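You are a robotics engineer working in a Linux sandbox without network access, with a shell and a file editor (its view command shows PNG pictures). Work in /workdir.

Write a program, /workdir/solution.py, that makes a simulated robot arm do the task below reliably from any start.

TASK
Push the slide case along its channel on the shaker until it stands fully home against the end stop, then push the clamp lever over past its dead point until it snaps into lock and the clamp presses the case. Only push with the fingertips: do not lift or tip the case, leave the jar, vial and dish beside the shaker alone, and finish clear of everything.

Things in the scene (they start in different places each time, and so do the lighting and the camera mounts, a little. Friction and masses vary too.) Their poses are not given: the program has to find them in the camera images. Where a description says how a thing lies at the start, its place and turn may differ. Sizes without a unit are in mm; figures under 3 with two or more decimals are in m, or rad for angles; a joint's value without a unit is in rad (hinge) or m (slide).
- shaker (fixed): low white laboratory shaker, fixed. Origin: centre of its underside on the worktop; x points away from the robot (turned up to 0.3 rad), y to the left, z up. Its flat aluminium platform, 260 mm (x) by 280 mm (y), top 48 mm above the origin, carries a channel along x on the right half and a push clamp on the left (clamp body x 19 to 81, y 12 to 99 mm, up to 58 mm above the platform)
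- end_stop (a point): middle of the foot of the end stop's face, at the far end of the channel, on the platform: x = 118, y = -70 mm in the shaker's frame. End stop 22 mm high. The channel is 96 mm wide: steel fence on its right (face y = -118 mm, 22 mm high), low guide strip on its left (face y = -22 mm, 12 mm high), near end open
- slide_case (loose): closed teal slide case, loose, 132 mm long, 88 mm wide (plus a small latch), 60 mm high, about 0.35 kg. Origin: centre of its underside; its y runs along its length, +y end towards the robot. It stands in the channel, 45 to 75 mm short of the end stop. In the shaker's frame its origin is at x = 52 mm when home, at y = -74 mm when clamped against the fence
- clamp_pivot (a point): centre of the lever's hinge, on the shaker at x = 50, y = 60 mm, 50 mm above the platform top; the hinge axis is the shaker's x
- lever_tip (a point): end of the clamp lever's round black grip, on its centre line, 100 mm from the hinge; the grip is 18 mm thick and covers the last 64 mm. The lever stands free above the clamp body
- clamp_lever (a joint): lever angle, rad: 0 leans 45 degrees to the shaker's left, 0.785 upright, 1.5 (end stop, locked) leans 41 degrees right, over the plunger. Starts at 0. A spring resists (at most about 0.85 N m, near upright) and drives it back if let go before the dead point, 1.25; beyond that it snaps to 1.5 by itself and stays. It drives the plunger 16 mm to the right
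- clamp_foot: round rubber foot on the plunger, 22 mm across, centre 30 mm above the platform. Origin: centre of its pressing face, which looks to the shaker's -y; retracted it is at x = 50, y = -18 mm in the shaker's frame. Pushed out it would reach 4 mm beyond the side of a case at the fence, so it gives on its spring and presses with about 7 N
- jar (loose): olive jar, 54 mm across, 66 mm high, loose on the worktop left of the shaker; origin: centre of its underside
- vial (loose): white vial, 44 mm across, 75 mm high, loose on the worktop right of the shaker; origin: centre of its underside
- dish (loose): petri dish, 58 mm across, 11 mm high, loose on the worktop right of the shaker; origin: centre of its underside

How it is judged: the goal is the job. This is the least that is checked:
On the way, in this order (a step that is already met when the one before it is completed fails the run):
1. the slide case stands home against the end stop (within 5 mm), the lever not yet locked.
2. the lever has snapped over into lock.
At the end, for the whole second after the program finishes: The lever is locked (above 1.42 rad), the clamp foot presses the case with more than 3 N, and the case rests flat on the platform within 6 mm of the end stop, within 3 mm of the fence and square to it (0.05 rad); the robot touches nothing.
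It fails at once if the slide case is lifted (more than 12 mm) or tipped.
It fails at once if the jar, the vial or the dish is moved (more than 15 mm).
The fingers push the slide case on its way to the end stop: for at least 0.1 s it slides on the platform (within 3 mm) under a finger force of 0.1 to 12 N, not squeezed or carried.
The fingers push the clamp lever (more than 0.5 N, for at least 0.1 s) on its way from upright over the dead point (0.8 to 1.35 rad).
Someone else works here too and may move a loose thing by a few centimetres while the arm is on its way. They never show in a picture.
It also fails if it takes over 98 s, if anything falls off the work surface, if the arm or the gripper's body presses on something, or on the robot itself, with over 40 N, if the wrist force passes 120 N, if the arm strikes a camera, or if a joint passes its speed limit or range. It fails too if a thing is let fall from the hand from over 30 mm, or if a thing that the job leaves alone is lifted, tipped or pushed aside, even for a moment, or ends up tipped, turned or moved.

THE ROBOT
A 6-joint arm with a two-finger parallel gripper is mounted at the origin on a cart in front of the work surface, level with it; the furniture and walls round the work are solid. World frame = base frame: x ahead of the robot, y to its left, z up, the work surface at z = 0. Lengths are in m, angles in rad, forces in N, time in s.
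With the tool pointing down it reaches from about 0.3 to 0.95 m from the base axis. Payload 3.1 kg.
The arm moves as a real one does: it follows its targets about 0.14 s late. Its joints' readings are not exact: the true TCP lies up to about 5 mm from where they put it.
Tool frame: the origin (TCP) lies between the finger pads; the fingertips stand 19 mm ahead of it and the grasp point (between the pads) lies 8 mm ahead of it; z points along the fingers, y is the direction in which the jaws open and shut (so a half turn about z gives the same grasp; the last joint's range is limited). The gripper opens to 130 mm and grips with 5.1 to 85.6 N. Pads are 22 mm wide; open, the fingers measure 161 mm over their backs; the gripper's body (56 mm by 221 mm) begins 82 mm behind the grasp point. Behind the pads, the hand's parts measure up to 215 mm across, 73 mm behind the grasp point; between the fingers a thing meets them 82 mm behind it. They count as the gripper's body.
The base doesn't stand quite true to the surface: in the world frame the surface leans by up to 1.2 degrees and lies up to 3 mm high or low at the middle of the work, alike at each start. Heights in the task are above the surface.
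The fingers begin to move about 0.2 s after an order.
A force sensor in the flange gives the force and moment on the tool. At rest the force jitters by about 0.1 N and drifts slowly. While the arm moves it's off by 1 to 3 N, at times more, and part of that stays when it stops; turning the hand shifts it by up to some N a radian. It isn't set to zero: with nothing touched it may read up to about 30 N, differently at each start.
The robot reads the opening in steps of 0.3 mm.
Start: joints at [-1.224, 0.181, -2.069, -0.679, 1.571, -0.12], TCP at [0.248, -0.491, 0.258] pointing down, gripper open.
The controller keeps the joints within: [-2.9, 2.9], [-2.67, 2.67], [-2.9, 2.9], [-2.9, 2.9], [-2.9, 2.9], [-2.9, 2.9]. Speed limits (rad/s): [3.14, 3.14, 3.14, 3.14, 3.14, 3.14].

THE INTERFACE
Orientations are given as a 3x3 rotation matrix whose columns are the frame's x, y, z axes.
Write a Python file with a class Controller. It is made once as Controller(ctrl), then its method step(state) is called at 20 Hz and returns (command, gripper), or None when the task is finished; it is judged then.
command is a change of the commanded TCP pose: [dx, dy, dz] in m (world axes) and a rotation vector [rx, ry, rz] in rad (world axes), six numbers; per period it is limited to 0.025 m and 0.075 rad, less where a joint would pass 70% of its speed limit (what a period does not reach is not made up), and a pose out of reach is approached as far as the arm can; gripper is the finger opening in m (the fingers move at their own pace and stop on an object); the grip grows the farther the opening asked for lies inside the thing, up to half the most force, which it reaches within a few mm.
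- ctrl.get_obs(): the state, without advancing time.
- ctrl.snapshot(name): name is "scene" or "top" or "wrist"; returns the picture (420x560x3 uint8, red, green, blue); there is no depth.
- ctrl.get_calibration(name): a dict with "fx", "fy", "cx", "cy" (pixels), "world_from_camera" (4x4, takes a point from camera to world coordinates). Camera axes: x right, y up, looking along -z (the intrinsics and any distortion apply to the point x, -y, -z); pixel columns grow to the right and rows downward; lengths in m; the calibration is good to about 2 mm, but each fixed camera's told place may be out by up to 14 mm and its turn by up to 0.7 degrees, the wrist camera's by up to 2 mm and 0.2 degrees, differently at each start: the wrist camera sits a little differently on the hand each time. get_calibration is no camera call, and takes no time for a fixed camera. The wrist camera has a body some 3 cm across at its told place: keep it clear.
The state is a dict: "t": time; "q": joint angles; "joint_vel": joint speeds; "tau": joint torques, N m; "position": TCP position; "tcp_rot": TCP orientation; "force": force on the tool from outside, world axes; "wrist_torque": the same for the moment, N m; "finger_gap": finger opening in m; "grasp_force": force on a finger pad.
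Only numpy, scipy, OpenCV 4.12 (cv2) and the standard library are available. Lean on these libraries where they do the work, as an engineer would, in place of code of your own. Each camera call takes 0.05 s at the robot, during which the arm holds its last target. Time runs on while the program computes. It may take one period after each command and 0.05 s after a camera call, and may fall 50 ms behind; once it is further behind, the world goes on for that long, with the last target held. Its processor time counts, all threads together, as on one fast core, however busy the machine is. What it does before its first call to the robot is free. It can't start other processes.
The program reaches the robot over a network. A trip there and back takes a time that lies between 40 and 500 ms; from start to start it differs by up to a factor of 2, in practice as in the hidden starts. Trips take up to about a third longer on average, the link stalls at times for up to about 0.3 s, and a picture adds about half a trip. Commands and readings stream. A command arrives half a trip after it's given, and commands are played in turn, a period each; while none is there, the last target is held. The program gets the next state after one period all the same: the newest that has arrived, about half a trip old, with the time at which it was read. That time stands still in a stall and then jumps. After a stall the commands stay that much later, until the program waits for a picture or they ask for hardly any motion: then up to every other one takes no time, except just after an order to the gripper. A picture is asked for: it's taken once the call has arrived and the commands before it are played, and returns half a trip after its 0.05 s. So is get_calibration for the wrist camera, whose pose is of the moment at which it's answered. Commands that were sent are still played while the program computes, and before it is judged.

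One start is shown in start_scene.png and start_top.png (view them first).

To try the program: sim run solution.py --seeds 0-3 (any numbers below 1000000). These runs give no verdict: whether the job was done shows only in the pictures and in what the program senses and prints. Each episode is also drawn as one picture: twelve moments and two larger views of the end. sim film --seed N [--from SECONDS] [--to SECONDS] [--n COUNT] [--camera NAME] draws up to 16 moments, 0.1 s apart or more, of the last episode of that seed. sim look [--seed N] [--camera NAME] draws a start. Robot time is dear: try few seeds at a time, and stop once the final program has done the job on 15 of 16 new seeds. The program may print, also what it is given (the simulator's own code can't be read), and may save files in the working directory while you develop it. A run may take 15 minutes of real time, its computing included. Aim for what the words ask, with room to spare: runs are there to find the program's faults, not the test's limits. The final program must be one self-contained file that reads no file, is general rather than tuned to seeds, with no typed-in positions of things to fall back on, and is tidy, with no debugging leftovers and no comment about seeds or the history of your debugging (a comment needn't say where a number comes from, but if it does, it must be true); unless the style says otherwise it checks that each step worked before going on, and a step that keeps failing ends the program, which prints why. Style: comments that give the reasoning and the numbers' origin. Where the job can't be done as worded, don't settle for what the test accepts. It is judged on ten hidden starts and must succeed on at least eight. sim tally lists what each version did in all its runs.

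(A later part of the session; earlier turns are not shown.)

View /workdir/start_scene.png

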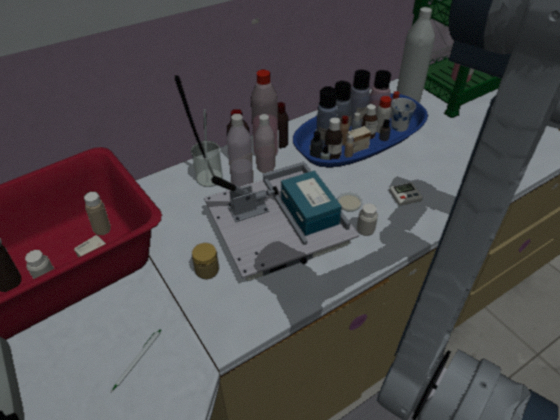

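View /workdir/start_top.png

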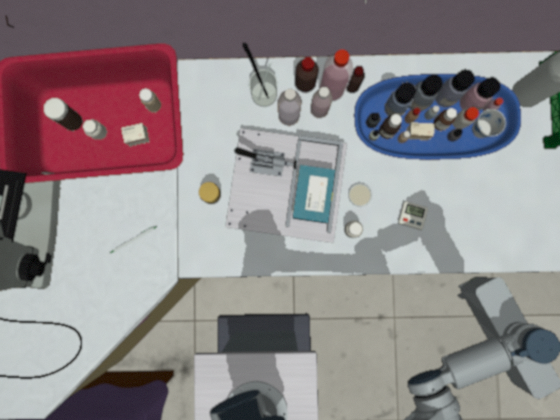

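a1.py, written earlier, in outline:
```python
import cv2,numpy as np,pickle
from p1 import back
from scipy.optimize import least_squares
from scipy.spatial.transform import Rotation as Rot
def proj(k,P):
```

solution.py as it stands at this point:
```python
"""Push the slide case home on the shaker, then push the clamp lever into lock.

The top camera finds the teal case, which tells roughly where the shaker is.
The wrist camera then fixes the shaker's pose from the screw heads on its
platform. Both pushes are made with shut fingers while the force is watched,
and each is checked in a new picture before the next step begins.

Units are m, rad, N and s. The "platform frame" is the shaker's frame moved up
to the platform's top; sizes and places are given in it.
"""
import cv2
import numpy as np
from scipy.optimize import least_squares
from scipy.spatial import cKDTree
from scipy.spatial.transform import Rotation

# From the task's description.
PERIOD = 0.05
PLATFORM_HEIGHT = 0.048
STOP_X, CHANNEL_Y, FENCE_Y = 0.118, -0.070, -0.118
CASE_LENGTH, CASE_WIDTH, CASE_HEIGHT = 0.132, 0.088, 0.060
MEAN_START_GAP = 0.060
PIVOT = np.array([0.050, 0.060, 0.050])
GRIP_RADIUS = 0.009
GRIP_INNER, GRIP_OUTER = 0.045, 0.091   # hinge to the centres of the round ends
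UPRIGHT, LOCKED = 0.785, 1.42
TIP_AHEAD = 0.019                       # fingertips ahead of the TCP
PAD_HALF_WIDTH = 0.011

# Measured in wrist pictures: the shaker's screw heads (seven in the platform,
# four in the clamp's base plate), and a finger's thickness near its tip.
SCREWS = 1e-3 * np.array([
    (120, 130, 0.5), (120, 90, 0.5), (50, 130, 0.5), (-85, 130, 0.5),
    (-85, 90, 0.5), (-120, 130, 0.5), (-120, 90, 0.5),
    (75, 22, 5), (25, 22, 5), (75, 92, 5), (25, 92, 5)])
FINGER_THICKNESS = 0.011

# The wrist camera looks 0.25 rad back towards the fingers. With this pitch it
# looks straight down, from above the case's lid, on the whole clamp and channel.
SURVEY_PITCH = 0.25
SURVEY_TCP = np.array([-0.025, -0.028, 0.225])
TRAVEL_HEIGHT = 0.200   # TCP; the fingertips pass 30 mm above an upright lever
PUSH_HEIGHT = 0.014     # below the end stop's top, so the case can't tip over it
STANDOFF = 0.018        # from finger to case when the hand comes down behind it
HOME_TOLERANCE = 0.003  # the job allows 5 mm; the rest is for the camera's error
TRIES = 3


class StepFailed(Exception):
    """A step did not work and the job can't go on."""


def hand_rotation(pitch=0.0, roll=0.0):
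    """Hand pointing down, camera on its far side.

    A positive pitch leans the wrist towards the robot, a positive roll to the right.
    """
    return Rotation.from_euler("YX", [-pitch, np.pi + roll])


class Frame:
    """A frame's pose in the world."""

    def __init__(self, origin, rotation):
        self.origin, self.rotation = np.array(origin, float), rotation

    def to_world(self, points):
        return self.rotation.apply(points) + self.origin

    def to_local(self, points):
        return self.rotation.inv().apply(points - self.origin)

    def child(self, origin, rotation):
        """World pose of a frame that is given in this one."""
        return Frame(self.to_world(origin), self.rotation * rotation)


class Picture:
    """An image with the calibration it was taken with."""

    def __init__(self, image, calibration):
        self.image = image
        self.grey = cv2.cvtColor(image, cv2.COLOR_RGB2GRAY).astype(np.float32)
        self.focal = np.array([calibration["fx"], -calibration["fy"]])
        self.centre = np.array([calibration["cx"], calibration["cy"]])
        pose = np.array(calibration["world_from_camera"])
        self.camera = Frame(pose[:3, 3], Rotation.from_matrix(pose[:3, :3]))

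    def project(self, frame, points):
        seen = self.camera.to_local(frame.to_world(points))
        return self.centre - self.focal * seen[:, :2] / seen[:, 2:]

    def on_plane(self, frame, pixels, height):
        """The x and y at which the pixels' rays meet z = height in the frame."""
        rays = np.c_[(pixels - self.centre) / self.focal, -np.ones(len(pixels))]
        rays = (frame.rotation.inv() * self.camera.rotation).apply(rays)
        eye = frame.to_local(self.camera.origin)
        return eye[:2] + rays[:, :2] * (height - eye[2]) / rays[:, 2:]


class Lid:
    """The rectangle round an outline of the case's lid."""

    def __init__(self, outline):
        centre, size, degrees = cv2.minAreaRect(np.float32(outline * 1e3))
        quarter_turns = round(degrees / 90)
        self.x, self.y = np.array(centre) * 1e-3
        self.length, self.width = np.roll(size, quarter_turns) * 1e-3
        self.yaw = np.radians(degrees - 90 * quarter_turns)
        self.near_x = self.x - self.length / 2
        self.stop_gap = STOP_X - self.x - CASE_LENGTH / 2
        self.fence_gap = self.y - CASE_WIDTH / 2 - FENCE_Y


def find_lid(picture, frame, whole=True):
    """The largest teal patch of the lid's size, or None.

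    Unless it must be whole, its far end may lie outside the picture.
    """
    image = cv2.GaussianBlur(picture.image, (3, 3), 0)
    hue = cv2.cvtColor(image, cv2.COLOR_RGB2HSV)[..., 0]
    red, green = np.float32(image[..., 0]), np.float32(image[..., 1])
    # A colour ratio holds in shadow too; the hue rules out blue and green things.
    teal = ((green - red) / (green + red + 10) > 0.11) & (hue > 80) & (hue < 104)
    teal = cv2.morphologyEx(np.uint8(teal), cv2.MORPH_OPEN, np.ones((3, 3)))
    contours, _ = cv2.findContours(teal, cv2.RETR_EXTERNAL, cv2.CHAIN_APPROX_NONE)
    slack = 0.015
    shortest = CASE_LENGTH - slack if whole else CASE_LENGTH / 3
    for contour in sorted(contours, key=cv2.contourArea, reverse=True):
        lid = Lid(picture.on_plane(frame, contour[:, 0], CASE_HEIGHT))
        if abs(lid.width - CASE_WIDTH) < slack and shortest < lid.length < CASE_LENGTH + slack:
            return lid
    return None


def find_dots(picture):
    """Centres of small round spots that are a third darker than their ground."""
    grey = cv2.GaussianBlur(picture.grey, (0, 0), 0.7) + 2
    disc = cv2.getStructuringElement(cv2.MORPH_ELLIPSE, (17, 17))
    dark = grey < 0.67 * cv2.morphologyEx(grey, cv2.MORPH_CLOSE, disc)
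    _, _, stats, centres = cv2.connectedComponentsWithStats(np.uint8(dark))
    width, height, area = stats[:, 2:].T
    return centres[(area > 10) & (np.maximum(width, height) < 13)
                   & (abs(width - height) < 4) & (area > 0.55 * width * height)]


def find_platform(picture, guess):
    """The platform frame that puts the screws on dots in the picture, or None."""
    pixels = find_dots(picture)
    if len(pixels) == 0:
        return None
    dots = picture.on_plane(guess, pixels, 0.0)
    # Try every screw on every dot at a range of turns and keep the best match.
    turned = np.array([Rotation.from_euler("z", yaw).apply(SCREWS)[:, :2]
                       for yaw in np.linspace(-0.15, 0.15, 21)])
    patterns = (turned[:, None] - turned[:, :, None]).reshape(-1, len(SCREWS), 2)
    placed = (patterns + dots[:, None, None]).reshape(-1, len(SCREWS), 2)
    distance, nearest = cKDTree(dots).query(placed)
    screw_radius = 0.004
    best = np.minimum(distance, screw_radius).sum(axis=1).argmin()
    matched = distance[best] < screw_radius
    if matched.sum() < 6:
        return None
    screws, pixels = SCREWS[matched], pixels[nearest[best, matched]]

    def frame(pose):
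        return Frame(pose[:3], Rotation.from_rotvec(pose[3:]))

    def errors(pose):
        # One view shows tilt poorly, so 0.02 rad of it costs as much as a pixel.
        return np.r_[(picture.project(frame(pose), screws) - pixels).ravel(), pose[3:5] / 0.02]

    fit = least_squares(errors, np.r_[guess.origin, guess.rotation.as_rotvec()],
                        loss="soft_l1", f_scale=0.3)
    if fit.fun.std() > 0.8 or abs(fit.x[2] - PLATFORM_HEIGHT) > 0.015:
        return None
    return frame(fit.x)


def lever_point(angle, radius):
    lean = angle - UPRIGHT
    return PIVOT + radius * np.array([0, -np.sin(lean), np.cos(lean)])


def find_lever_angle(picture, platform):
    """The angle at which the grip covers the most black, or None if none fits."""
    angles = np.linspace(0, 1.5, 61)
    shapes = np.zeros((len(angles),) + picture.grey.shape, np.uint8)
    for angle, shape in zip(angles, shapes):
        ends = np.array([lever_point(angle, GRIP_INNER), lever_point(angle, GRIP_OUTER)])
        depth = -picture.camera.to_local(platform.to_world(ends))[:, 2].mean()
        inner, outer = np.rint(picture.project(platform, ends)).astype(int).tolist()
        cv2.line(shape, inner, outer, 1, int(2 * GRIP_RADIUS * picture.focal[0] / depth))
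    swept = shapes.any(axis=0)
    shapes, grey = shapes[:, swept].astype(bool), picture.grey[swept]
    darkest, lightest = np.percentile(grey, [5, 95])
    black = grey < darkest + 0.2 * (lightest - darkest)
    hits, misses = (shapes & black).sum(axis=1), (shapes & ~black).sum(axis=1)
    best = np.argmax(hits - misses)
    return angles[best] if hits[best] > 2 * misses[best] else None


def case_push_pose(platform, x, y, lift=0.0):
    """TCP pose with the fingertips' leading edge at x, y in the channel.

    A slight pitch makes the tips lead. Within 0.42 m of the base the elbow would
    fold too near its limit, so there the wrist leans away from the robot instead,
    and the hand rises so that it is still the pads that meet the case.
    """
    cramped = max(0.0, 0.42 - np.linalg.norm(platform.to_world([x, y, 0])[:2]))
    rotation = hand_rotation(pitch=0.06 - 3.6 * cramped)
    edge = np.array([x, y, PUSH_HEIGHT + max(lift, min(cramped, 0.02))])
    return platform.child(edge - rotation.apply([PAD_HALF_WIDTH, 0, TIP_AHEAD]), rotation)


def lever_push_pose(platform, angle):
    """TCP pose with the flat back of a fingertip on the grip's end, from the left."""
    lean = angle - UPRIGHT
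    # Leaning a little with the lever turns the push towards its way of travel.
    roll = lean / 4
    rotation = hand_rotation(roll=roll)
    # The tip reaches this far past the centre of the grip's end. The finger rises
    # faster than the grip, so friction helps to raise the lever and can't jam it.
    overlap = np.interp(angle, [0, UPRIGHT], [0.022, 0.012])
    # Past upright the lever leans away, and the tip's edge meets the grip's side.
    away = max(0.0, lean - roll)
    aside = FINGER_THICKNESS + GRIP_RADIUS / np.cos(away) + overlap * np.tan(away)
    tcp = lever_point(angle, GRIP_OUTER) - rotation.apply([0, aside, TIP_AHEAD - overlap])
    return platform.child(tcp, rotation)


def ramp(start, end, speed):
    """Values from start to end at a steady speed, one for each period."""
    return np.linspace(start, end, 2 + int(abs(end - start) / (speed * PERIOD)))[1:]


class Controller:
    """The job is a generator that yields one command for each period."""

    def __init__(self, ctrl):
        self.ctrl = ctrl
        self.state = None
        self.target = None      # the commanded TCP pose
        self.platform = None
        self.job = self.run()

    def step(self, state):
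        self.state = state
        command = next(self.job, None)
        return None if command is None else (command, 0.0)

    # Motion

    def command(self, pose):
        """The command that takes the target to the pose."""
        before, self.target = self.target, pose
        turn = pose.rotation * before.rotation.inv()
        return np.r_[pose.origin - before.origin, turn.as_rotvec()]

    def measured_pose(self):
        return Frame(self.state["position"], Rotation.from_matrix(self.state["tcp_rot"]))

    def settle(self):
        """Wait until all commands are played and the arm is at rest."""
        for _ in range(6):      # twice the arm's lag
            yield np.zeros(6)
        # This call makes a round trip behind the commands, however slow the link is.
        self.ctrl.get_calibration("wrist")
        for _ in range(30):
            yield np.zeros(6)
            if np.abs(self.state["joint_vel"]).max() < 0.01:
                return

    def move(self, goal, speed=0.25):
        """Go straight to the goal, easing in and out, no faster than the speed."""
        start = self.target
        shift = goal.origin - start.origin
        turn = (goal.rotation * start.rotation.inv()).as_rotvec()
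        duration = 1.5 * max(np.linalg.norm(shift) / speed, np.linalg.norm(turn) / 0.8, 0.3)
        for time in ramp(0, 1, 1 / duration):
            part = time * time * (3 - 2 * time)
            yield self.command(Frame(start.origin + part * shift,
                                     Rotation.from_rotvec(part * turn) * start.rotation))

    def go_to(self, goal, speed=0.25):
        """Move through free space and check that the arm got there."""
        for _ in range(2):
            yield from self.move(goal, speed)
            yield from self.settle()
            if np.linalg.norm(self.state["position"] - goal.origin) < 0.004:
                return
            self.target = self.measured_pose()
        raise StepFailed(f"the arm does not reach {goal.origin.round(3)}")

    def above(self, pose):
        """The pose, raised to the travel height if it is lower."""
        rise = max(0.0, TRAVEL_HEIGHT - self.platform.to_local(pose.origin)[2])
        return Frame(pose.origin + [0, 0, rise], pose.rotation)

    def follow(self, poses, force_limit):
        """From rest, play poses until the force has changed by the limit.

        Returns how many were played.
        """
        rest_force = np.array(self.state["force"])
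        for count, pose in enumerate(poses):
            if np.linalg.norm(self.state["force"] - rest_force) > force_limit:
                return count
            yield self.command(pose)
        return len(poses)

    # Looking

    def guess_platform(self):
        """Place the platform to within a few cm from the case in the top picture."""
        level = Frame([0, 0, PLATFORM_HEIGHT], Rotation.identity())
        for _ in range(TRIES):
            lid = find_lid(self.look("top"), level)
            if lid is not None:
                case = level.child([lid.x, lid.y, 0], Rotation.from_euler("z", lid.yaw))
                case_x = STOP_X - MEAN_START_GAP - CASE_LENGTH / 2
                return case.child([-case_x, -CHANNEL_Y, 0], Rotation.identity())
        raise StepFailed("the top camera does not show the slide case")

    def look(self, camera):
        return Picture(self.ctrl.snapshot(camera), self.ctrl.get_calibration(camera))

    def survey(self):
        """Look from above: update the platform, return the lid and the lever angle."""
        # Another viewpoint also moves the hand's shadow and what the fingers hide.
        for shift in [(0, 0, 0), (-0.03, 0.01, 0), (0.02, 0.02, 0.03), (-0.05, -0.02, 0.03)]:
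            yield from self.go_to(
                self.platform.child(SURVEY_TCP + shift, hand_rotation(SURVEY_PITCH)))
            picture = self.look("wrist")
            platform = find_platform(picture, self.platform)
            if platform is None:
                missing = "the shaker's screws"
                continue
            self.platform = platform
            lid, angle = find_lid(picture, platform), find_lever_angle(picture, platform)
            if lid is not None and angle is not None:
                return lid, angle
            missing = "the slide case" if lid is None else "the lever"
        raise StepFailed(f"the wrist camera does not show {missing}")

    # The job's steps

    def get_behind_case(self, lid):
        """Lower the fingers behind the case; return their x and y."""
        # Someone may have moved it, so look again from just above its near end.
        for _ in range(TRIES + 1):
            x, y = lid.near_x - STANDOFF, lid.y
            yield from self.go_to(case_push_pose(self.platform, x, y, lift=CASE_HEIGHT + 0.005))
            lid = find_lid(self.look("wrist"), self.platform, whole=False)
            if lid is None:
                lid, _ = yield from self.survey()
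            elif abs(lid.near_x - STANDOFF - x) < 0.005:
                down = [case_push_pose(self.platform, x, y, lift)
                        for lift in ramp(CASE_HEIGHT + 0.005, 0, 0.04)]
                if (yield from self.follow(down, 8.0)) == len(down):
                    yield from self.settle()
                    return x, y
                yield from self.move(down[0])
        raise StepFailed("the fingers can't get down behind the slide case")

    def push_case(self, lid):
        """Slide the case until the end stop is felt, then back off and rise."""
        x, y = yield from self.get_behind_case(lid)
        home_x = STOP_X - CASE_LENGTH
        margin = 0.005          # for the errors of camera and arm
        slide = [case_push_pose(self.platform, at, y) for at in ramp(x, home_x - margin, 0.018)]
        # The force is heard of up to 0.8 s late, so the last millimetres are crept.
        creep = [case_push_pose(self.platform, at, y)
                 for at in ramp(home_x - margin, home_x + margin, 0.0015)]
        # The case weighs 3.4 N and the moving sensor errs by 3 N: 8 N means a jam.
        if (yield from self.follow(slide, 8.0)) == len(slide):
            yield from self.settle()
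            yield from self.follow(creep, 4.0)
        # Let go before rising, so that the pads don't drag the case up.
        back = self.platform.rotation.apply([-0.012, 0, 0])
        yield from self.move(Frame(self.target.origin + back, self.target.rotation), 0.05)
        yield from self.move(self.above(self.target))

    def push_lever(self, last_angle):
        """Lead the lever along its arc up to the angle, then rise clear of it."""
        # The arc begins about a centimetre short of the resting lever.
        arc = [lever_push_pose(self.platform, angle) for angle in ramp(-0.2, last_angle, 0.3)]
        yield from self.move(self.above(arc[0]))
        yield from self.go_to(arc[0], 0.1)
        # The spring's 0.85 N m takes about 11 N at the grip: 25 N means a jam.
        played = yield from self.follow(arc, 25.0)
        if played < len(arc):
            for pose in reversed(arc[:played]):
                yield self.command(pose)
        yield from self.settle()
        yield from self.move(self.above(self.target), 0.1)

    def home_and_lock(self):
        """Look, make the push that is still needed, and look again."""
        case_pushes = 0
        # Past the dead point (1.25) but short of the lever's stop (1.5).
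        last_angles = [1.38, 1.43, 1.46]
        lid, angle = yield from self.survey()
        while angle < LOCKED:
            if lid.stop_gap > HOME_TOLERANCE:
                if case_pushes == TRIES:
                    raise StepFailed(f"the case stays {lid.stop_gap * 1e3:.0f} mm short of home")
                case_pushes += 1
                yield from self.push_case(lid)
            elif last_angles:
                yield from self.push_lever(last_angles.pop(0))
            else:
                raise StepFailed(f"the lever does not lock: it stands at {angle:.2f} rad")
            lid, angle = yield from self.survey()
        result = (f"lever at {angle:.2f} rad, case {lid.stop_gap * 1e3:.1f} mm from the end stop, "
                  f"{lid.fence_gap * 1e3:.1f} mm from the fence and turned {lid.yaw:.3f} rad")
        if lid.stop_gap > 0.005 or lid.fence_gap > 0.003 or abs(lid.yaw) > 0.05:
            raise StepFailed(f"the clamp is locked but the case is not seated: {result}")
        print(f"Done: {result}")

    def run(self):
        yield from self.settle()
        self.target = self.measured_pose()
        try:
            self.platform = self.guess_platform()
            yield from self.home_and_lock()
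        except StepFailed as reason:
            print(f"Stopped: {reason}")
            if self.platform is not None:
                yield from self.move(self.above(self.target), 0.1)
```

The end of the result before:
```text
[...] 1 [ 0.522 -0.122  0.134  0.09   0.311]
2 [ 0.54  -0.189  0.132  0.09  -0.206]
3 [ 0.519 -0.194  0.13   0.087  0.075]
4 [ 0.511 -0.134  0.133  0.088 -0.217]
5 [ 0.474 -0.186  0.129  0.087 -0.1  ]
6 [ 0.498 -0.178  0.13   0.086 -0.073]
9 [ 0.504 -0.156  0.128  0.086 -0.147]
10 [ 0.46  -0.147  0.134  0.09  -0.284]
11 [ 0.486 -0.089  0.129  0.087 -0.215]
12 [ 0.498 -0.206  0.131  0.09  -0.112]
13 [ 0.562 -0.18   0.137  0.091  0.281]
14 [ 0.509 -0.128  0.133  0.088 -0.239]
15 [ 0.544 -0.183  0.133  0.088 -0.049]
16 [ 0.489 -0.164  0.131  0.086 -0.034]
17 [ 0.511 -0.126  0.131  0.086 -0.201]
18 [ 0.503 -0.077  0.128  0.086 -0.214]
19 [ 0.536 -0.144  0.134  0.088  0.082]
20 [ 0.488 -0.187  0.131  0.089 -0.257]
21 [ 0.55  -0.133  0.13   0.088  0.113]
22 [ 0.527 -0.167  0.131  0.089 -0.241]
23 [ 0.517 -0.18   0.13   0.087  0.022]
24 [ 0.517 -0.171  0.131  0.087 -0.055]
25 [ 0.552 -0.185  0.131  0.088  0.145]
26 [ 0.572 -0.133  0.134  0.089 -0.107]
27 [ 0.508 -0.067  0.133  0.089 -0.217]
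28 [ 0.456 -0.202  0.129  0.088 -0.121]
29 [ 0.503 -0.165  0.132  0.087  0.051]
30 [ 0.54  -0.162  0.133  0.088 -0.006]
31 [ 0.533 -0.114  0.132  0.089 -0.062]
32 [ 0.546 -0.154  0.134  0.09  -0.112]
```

```bash
cd /workdir; cat solution.py tail.py > dev.py; sim run dev.py --seeds 1,11
```

```text
seed 1: ran (37.22 s)
  peaks (forces smoothed over 0.04 s; joint_speed as a share of its limit): {'wrist_N': 14.28, 'joint_speed': 0.29}
  printed:
    5.4 [ 0.5053 -0.0464  0.0421] [-0.0004  0.0044  0.2691] gap 65.5 fence 3.8 size 130.4 86.1 yaw 0.003 lever 0.00
      follow 7.5-9.7 33 33 [0.4 0.2 0.3] [-108.8  -70.2   32.3]
      follow 10.3-14.6 87 87 [-1.5  0.2  0.6] [-31.1 -70.2  32.3]
      follow 15.2-20.6 108 134 [-3.9 -0.2  2.9] [-23.1 -70.2  32.3]
    23.2 [ 0.5057 -0.0457  0.0425] [-0.0032  0.0037  0.2703] gap 0.6 fence 4.4 size 129.8 86.2 yaw 0.001 lever 0.00
      follow 27.1-32.4 106 106 [0.7 0.8 4.2] [ 50.   34.4 136.2]
    35.3 [ 0.5053 -0.0467  0.0427] [-0.0018  0.0033  0.2678] gap 0.4 fence 1.3 size 129.1 87.3 yaw 0.006 lever 1.50
    Done: lever at 1.50 rad, case 0.4 mm from the end stop, 1.3 mm from the fence and turned 0.006 rad
    d/r399907.pkl pics 5 q3 -2.61
seed 11: ran (39.19 s)
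  peaks (forces smoothed over 0.04 s; joint_speed as a share of its limit): {'wrist_N': 11.81, 'joint_speed': 0.31}
  printed:
    5.6 [ 0.5246 -0.0671  0.0399] [-0.0013  0.0035 -0.2848] gap 70.5 fence 5.8 size 131.2 87.1 yaw -0.017 lever 0.00
      follow 7.7-10.0 33 33 [-0.8  0.4 -0.3] [-114.3  -68.2   32.3]
      follow 10.6-15.2 93 93 [-1.6  0.   1. ] [-31.1 -68.2  32.3]
      follow 15.8-22.1 125 134 [-3.2  1.5  2.4] [-21.8 -68.2  32.3]
    24.9 [ 0.525  -0.0664  0.0407] [-0.0038  0.0049 -0.2833] gap 0.6 fence 6.4 size 130.6 87.1 yaw 0.001 lever 0.00
      follow 29.0-34.3 106 106 [-0.4 -0.6 -0. ] [ 50.   34.4 136.2]
    37.2 [ 0.525  -0.0674  0.0409] [-0.0037  0.0035 -0.2839] gap 0.3 fence 1.9 size 130.8 89.1 yaw 0.003 lever 1.50
    Done: lever at 1.50 rad, case 0.3 mm from the end stop, 1.9 mm from the fence and turned 0.003 rad
    d/r377220.pkl pics 5 q3 -2.73
seed 1 drawn, picture: /workdir/pics/film_7_1.png
seed 11 drawn, picture: /workdir/pics/film_7_11.png
2 run
```

```bash
cd /workdir; python3 -c "
import pickle,numpy as np,cv2
np.set_printoptions(precision=1,suppress=True,linewidth=150,threshold=99999)
R=[]
for n in (399907,377220):
  P,T=pickle.load(open(f'd/r{n}.pkl','rb'))
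  T[:,7:10]-=T[np.searchsorted(T[:,0],10.4),7:10]
  print(T[(T[:,0]>11)&(T[:,0]<35)][::7,[0,1,2,3,4,7,8,9]])
  R.append(np.hstack([p[1] for p in P[1:]]))
cv2.imwrite('m.png',np.vstack(R)[:,:,::-1])
"; sim film --seed 1 --from 26.5 --to 34 --n 12 --camera wrist
```

View /workdir/m.png

View /workdir/pics/film_7_1.png

```text
[[  11.  -101.1  -68.9   32.4  -94.6   -0.4    0.2   -0.5]
 [  11.4  -94.4  -68.8   32.3  -88.3    0.2    0.    -0.4]
 [  11.7  -88.4  -68.9   32.3  -82.    -2.    -0.3    0.1]
 [  12.1  -82.1  -68.8   32.3  -75.8   -1.5   -0.7    0. ]
 [  12.4  -75.7  -68.8   32.3  -69.5   -1.7   -0.     0.6]
 [  12.8  -69.4  -68.8   32.3  -63.3   -1.8    0.2    0.2]
 [  13.1  -63.3  -68.8   32.3  -57.    -1.4    0.1    0.4]
 [  13.5  -56.9  -68.8   32.3  -50.8   -1.7    0.2    0.6]
 [  13.8  -50.6  -68.8   32.3  -44.5   -1.2    0.2   -0.5]
 [  14.2  -44.5  -68.8   32.3  -38.3   -1.3   -0.1    0.9]
 [  14.5  -38.3  -68.8   32.3  -32.    -1.9    0.4    0.2]
 [  14.9  -32.2  -68.8   32.3  -31.1   -1.5    0.2    0.4]
 [  15.4  -30.5  -68.8   32.3  -30.7   -1.6   -0.3    0.3]
 [  15.8  -30.1  -68.8   32.3  -30.1   -1.7    0.    -0.3]
 [  16.1  -29.5  -68.8   32.3  -29.6   -2.3    0.1   -0. ]
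 [  16.5  -29.   -68.8   32.3  -29.1   -2.3   -0.4    0.3]
 [  16.8  -28.5  -68.8   32.3  -28.6   -2.3   -0.1    0.1]
 [  17.2  -28.   -68.8   32.3  -28.1   -1.9    0.3   -0. ]
 [  17.5  -27.5  -68.8   32.3  -27.5   -1.5   -0.1    0.4]
 [  17.9  -26.9  -68.8   32.3  -27.    -1.5    0.3    0.5]
 [  18.2  -26.4  -68.8   32.3  -26.5   -1.9    0.1    0.4]
 [  18.6  -25.9  -68.8   32.3  -26.    -1.6    0.2    0.1]
 [  18.9  -25.4  -68.8   32.3  -25.4   -1.8   -0.3    0.6]
 [  19.3  -24.8  -68.8   32.3  -24.9   -1.6   -0.6    0.1]
 [  19.6  -24.3  -68.8   32.3  -24.4   -1.8   -0.6    0.2]
 [  20.   -23.8  -68.8   32.3  -23.9   -1.8   -0.2    0.3]
 [  20.3  -23.4  -68.8   32.3  -23.4   -2.9    0.     0.7]
 [  20.7  -23.3  -68.8   32.3  -25.7   -6.7    0.9    4.7]
 [  21.   -23.5  -68.8   32.1  -35.1   -0.4   -0.5   -1.2]
 [  21.4  -33.6  -68.5   31.8  -35.3   -0.6   -0.2   -1.3]
 [  21.7  -35.7  -68.    68.   -35.6   -0.6   -1.    -0.2]
 [  22.1  -35.5  -68.3  146.7  -35.8    0.3   -0.2   -0.4]
 [  22.4  -35.7  -68.1  197.1  -27.3   -0.2   -0.4   -0.7]
 [  22.8  -27.9  -41.5  217.   -25.    -0.5    0.1    1. ]
 [  23.9  -24.9  -27.8  224.6  -22.3   -1.     0.     0.3]
 [  24.2  -21.8  -20.5  224.7    2.7   -1.8   -1.6    1.2]
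 [  24.6    0.7   37.2  215.9   34.1   -1.7   -0.5   -0.3]
 [  24.9   31.4  112.7  205.7   49.6   -0.     1.1   -1.4]
 [  25.3   48.7  155.4  200.1   49.6    0.6    1.4   -0.8]
 [  25.6   51.1  153.8  189.9   49.7   -0.3    0.6   -0.8]
 [  26.    50.6  154.1  160.3   49.9   -0.2    1.    -0.8]
 [  26.3   50.7  154.3  126.2   50.     0.5    1.1   -1.2]
 [  26.7   50.6  154.8  100.    50.    -0.7    1.2   -0.6]
 [  27.2   50.7  155.2   93.9   50.    -0.3    1.    -1.1]
 [  27.6   50.3  155.    94.3   50.     0.1    1.1   -1.3]
 [  27.9   50.2  148.5  102.8   50.    -0.3    1.    -1.7]
 [  28.3   50.6  142.   110.9   50.     0.2    0.3   -1.1]
 [  28.6   50.2  137.8  117.9   50.     0.3    6.4   -5.1]
 [  29.    50.2  130.5  125.1   50.     0.1    8.3   -3.6]
 [  29.3   50.3  122.7  131.4   50.    -1.4    8.9   -2.8]
 [  29.7   50.4  114.3  136.9   50.    -1.6   10.2   -1.7]
 [  30.    50.5  105.4  141.5   50.    -2.4   10.3    0.7]
 [  30.4   50.6   95.8  145.3   50.    -3.1   11.2    2.2]
 [  30.8   50.7   86.   148.    50.    -5.8   10.8    5. ]
 [  31.1   51.1   76.7  149.4   50.    -5.2    9.7    7. ]
 [  31.4   51.3   67.8  150.    50.    -5.3    8.4    6.8]
 [  31.8   52.    58.8  149.2   50.    -3.1    6.3    7.6]
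 [  32.1   52.4   49.8  147.    50.    -0.3    3.4    4.8]
 [  32.5   51.5   41.7  142.    50.     0.3    1.7    1.6]
 [  33.    50.2   34.4  136.2   50.    -0.1   -0.7   -0.2]
 [  33.4   50.2   35.5  136.3   49.9   -0.5   -0.9   -1.6]
 [  33.8   50.6   35.7  160.6   49.8   -0.    -0.4   -1.7]
 [  34.1   50.6   35.6  190.7   39.6   -0.5   -0.3   -0.9]
 [  34.5   44.1   31.5  203.9  -14.9    1.6    0.9   -1. ]
 [  34.8   -7.   -13.6  220.6  -25.    -2.9   -3.4    0.7]]
[[  11.  -113.7  -66.6   32.1 -105.3   -0.2   -0.6   -0.3]
 [  11.4 -106.8  -66.6   32.   -99.1   -0.4   -0.3   -0.2]
 [  11.7 -100.3  -66.6   32.3  -92.8   -0.2   -0.6   -0.3]
 [  12.1  -94.   -66.6   32.3  -86.5   -0.4   -0.5    0.3]
 [  12.4  -87.8  -66.6   32.3  -80.3   -1.4   -0.2    0.4]
 [  12.8  -81.6  -66.6   32.3  -74.    -1.4   -0.8    0.4]
 [  13.1  -75.2  -66.6   32.3  -67.8   -1.7   -0.2    1. ]
 [  13.5  -68.9  -66.6   32.3  -61.5   -1.1   -0.9    0.4]
 [  13.8  -62.7  -66.6   32.3  -55.3   -2.    -0.7    0.6]
 [  14.2  -56.4  -66.6   32.4  -49.    -1.    -0.4    0.3]
 [  14.5  -50.1  -66.6   32.7  -42.7   -0.6   -1.1   -0.6]
 [  14.9  -43.6  -66.6   33.   -36.5   -1.8    0.5    1.1]
 [  15.2  -37.6  -66.6   32.5  -31.1   -1.6   -0.4    0.9]
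 [  15.8  -31.2  -66.6   32.3  -31.    -0.8   -0.6    0.7]
 [  16.2  -31.1  -66.6   32.4  -30.5   -0.9   -0.5    0.4]
 [  16.5  -30.6  -66.6   32.3  -30.    -1.    -0.4    0.5]
 [  16.9  -30.1  -66.6   32.3  -29.5   -1.7   -0.5    0.9]
 [  17.2  -29.6  -66.6   32.3  -29.    -1.3   -0.8    0.4]
 [  17.6  -29.1  -66.6   32.3  -28.4   -1.1   -0.8    0.1]
 [  17.9  -28.6  -66.6   32.4  -27.9   -1.1   -0.5    0.6]
 [  18.3  -28.1  -66.6   32.3  -27.4   -0.6   -0.6    0.3]
 [  18.6  -27.5  -66.6   32.3  -26.9   -1.3   -0.7    0.4]
 [  19.   -27.   -66.6   32.3  -26.3   -1.5   -0.1    0.8]
 [  19.3  -26.5  -66.6   32.3  -25.8   -1.1   -0.1    0.9]
 [  19.6  -26.   -66.6   32.3  -25.3   -0.8   -0.3    0.7]
 [  20.   -25.4  -66.6   32.3  -24.8   -1.1   -0.5    0.9]
 [  20.4  -24.9  -66.6   32.3  -24.3   -1.4   -0.5    0.8]
 [  20.7  -24.4  -66.6   32.3  -23.7   -1.7   -0.7    0.3]
 [  21.1  -23.9  -66.6   32.3  -23.2   -2.1   -0.4    1. ]
 [  21.4  -23.4  -66.6   32.3  -22.7   -1.7   -0.5    0.9]
 [  21.8  -22.8  -66.6   32.3  -22.2   -2.2   -0.3    0.8]
 [  22.1  -22.6  -66.4   32.3  -23.    -5.3    0.4    4. ]
 [  22.5  -22.6  -66.4   32.2  -33.5   -7.6   -0.2    6.2]
 [  22.8  -31.9  -65.9   31.2  -33.9   -0.    -0.8   -0.1]
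 [  23.2  -35.4  -66.4   54.5  -34.2   -0.8   -0.5   -1.1]
 [  23.5  -35.   -66.6  129.7  -34.3   -0.4    0.8   -0.6]
 [  23.9  -35.2  -66.7  191.5  -28.3   -0.7    0.1    0.8]
 [  24.2  -29.2  -48.9  212.   -25.    -0.7   -1.2   -0.7]
 [  24.8  -24.9  -27.5  225.7  -25.    -1.1   -0.5   -0.2]
 [  25.8  -25.6  -27.6  224.1  -17.1   -1.    -1.2    0.1]
 [  26.1  -20.7  -14.3  221.6   12.    -2.    -1.4    0.2]
 [  26.5    5.8   50.5  213.    41.1   -1.    -0.1    1.2]
 [  26.8   35.1  123.2  203.1   49.6    0.6    1.    -0.1]
 [  27.2   47.9  156.4  198.7   49.6    0.9    0.9    0. ]
 [  27.5   50.2  155.1  184.6   49.8    0.     1.4    0.2]
 [  27.9   50.   154.6  153.8   49.9    0.3    1.8    0.6]
 [  28.2   49.9  155.2  120.2   50.     0.2    0.5    0.2]
 [  28.6   49.9  155.4   97.8   50.    -0.3    0.9    0.1]
 [  29.2   50.   155.4   93.9   50.     0.3    0.4    0.3]
 [  29.5   49.2  154.1   95.5   50.     0.8    0.6    0. ]
 [  29.9   49.9  147.6  104.4   50.     0.3    1.     0. ]
 [  30.2   48.7  143.7  112.    50.     0.8    4.9   -4.9]
 [  30.6   48.7  136.6  119.6   50.     0.8    6.8   -4. ]
 [  30.9   48.6  128.8  126.7   50.     1.     6.5   -4.8]
 [  31.3   48.6  120.6  132.7   50.     0.6    7.1   -5.1]
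 [  31.6   48.5  111.9  137.7   50.     1.4    6.7   -5.3]
 [  32.    48.5  103.1  141.8   50.     2.     7.3   -6.1]
 [  32.3   48.5   93.8  145.    50.     2.2    6.9   -6.8]
 [  32.7   48.5   84.3  147.2   50.     1.2    7.4   -6.1]
 [  33.    48.7   76.2  148.1   50.    -2.8    8.1    0.1]
 [  33.4   49.1   68.   148.3   50.    -5.7    7.8    5.2]
 [  33.7   50.    58.7  147.2   50.    -4.7    5.     5.8]
 [  34.1   50.3   49.1  145.3   50.    -2.     1.2    3.6]
 [  34.4   50.1   37.   138.5   50.    -0.4   -2.1   -0.2]]
picture: /workdir/pics/part_1_1.png
```

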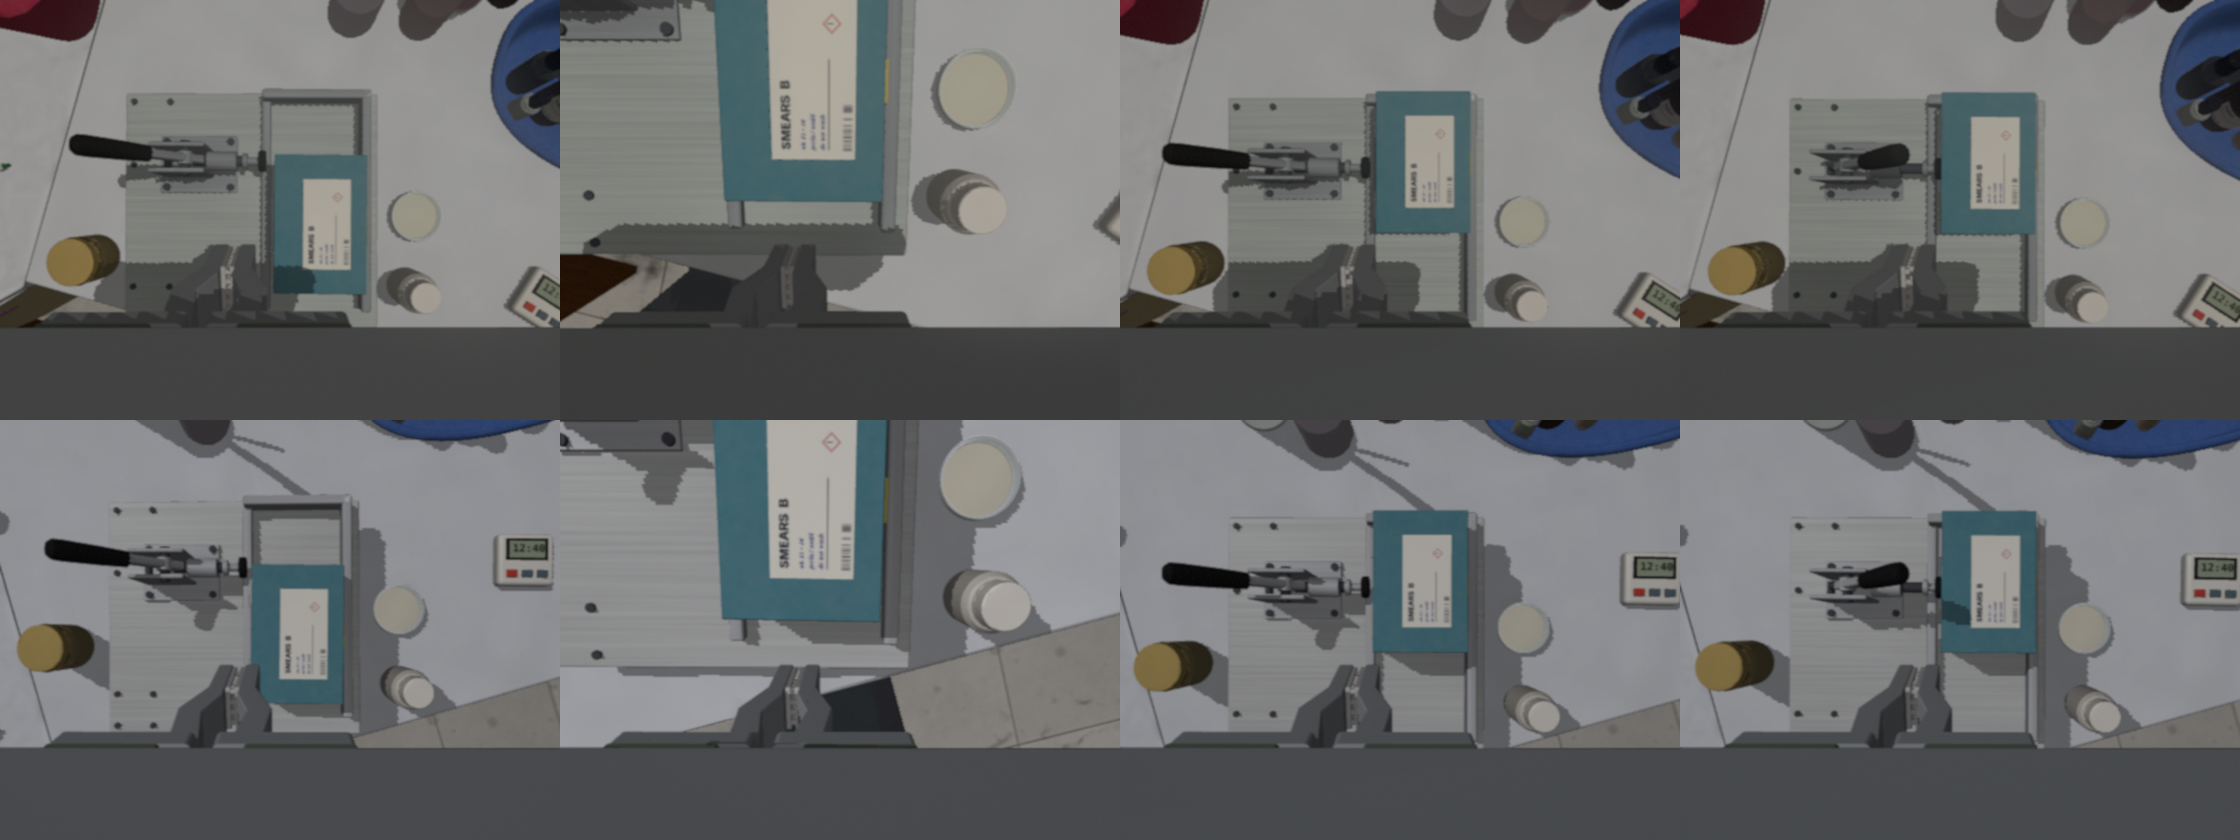

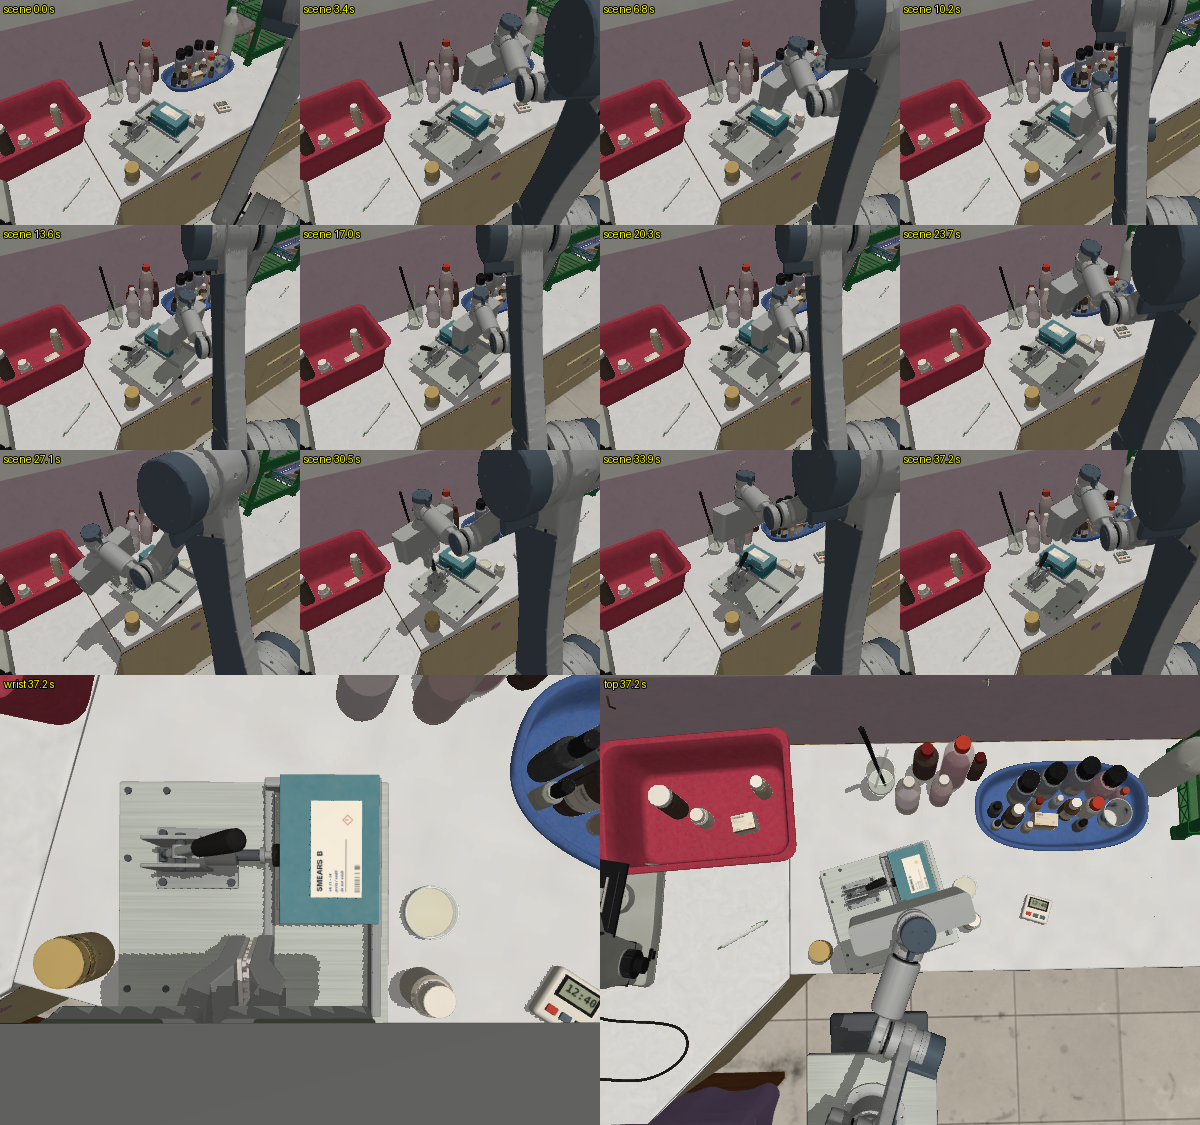

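View /workdir/pics/part_1_1.png

```bash
cd /workdir; python3 - <<'E'
s=open('solution.py').read()
a=s.index('        centre, size, degrees = cv2.minAreaRect');b=s.index('        self.near_x =')
s=s[:a]+'''        degrees = cv2.minAreaRect(np.float32(outline * 1e3))[2]
        self.yaw = np.radians((degrees + 45) % 90 - 45)
        axes = Rotation.from_euler("z", self.yaw).as_matrix()[:2, :2]
        points = outline @ axes
        # Each side is the median of the points along it, which ignores stray bumps.
        low = np.array([np.median(at[at < at.min() + 0.005]) for at in points.T])
        high = np.array([np.median(at[at > at.max() - 0.005]) for at in points.T])
        self.x, self.y = axes @ (low + high) / 2
        self.length, self.width = high - low
'''+s[b:]
open('solution.py','w').write(s)
E
cat > t2.py <<'E'
from solution import *
import pickle,sys,glob
for n in sys.argv[1:]:
  P,T=pickle.load(open(f'd/r{n}.pkl','rb'))
  for c,im,k,t,f in P[1:]:
    p=Picture(im,k);g=Frame(f[0],Rotation.from_rotvec(f[1]));F=find_platform(p,g) or g
    l=find_lid(p,F,False);print(n,t,l and {k:round(float(v)*1e3,1) for k,v in vars(l).items()})
E
python3 t2.py 399907 377220
python3 - <<'E'
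from a1 import *
np.set_printoptions(precision=3)
L=pickle.load(open('d/399907.pkl','rb'))
for nm,a,b in (('bin corner',(171,160),(174,218)),('bottle',(281,92),(253,116)),('bottle2',(316,90),(281,117)),('red',(333,54),(280,73)),('rod',(237,41),(193,74))):
    r=least_squares(lambda x:np.r_[proj(L[0][2],x)[0]-a,proj(L[1][2],x)[0]-b],[.6,0,.1]);print(nm,r.x,r.fun)
E
```

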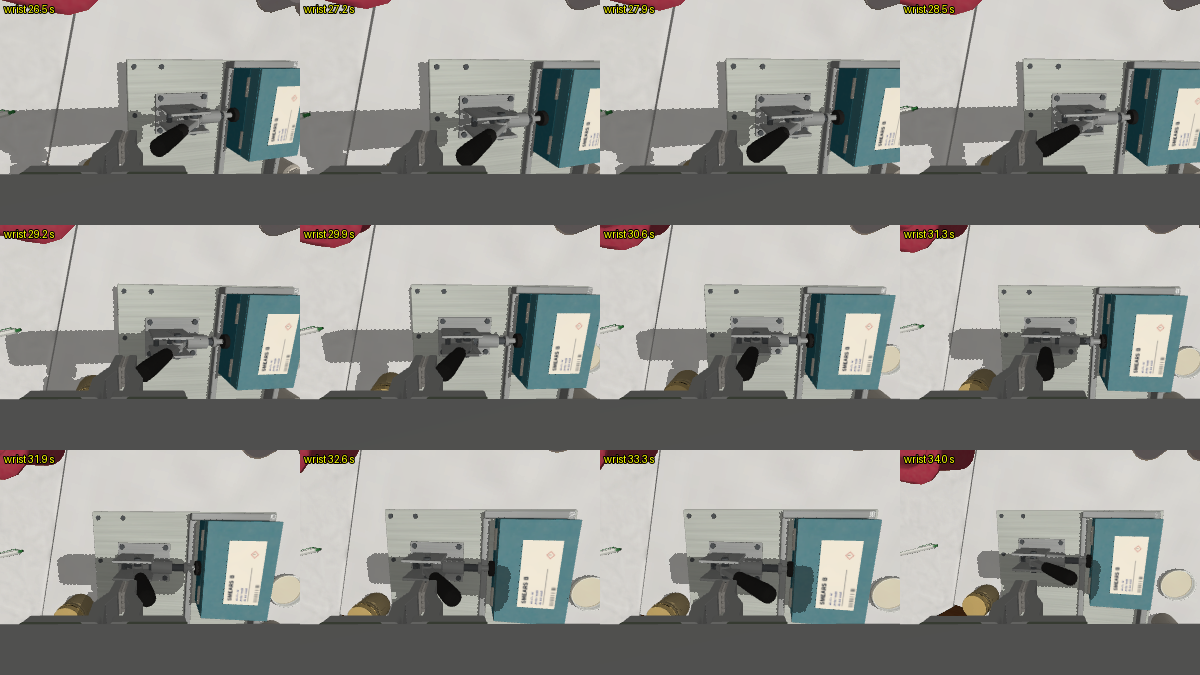

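```text
399907 5.4167 {'yaw': 3.0, 'x': -13.6, 'y': -70.2, 'length': 128.5, 'width': 86.0, 'near_x': -77.8, 'stop_gap': 65.6, 'fence_gap': 3.8}
399907 7.525 {'yaw': -1.5, 'x': -26.7, 'y': -70.6, 'length': 102.2, 'width': 86.5, 'near_x': -77.8, 'stop_gap': 78.7, 'fence_gap': 3.4}
399907 23.2417 {'yaw': 0.9, 'x': 51.9, 'y': -70.0, 'length': 128.9, 'width': 85.3, 'near_x': -12.6, 'stop_gap': 0.1, 'fence_gap': 4.0}
399907 35.2583 {'yaw': 5.8, 'x': 51.6, 'y': -73.2, 'length': 129.1, 'width': 84.5, 'near_x': -13.0, 'stop_gap': 0.4, 'fence_gap': 0.8}
377220 5.5667 {'yaw': -16.7, 'x': -18.5, 'y': -68.2, 'length': 130.0, 'width': 86.2, 'near_x': -83.5, 'stop_gap': 70.5, 'fence_gap': 5.8}
377220 7.7167 {'yaw': -10.8, 'x': -32.5, 'y': -67.6, 'length': 101.5, 'width': 87.4, 'near_x': -83.2, 'stop_gap': 84.5, 'fence_gap': 6.4}
377220 24.9417 {'yaw': 1.0, 'x': 51.8, 'y': -68.0, 'length': 129.7, 'width': 86.1, 'near_x': -13.0, 'stop_gap': 0.2, 'fence_gap': 6.0}
377220 37.1583 {'yaw': 3.5, 'x': 51.3, 'y': -73.5, 'length': 129.9, 'width': 86.3, 'near_x': -13.7, 'stop_gap': 0.7, 'fence_gap': 0.5}
bin corner [0.615 0.176 0.156] [ 1.183  0.595 -1.075 -0.105]
bottle [ 0.756 -0.082  0.217] [ 0.646  0.402 -0.743 -0.07 ]
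bottle2 [ 0.772 -0.165  0.176] [ 0.424  0.286 -0.513 -0.048]
red [ 0.829 -0.197  0.254] [ 0.672  0.447 -0.853 -0.08 ]
rod [0.84  0.011 0.307] [ 0.771  0.394 -0.862 -0.084]
```

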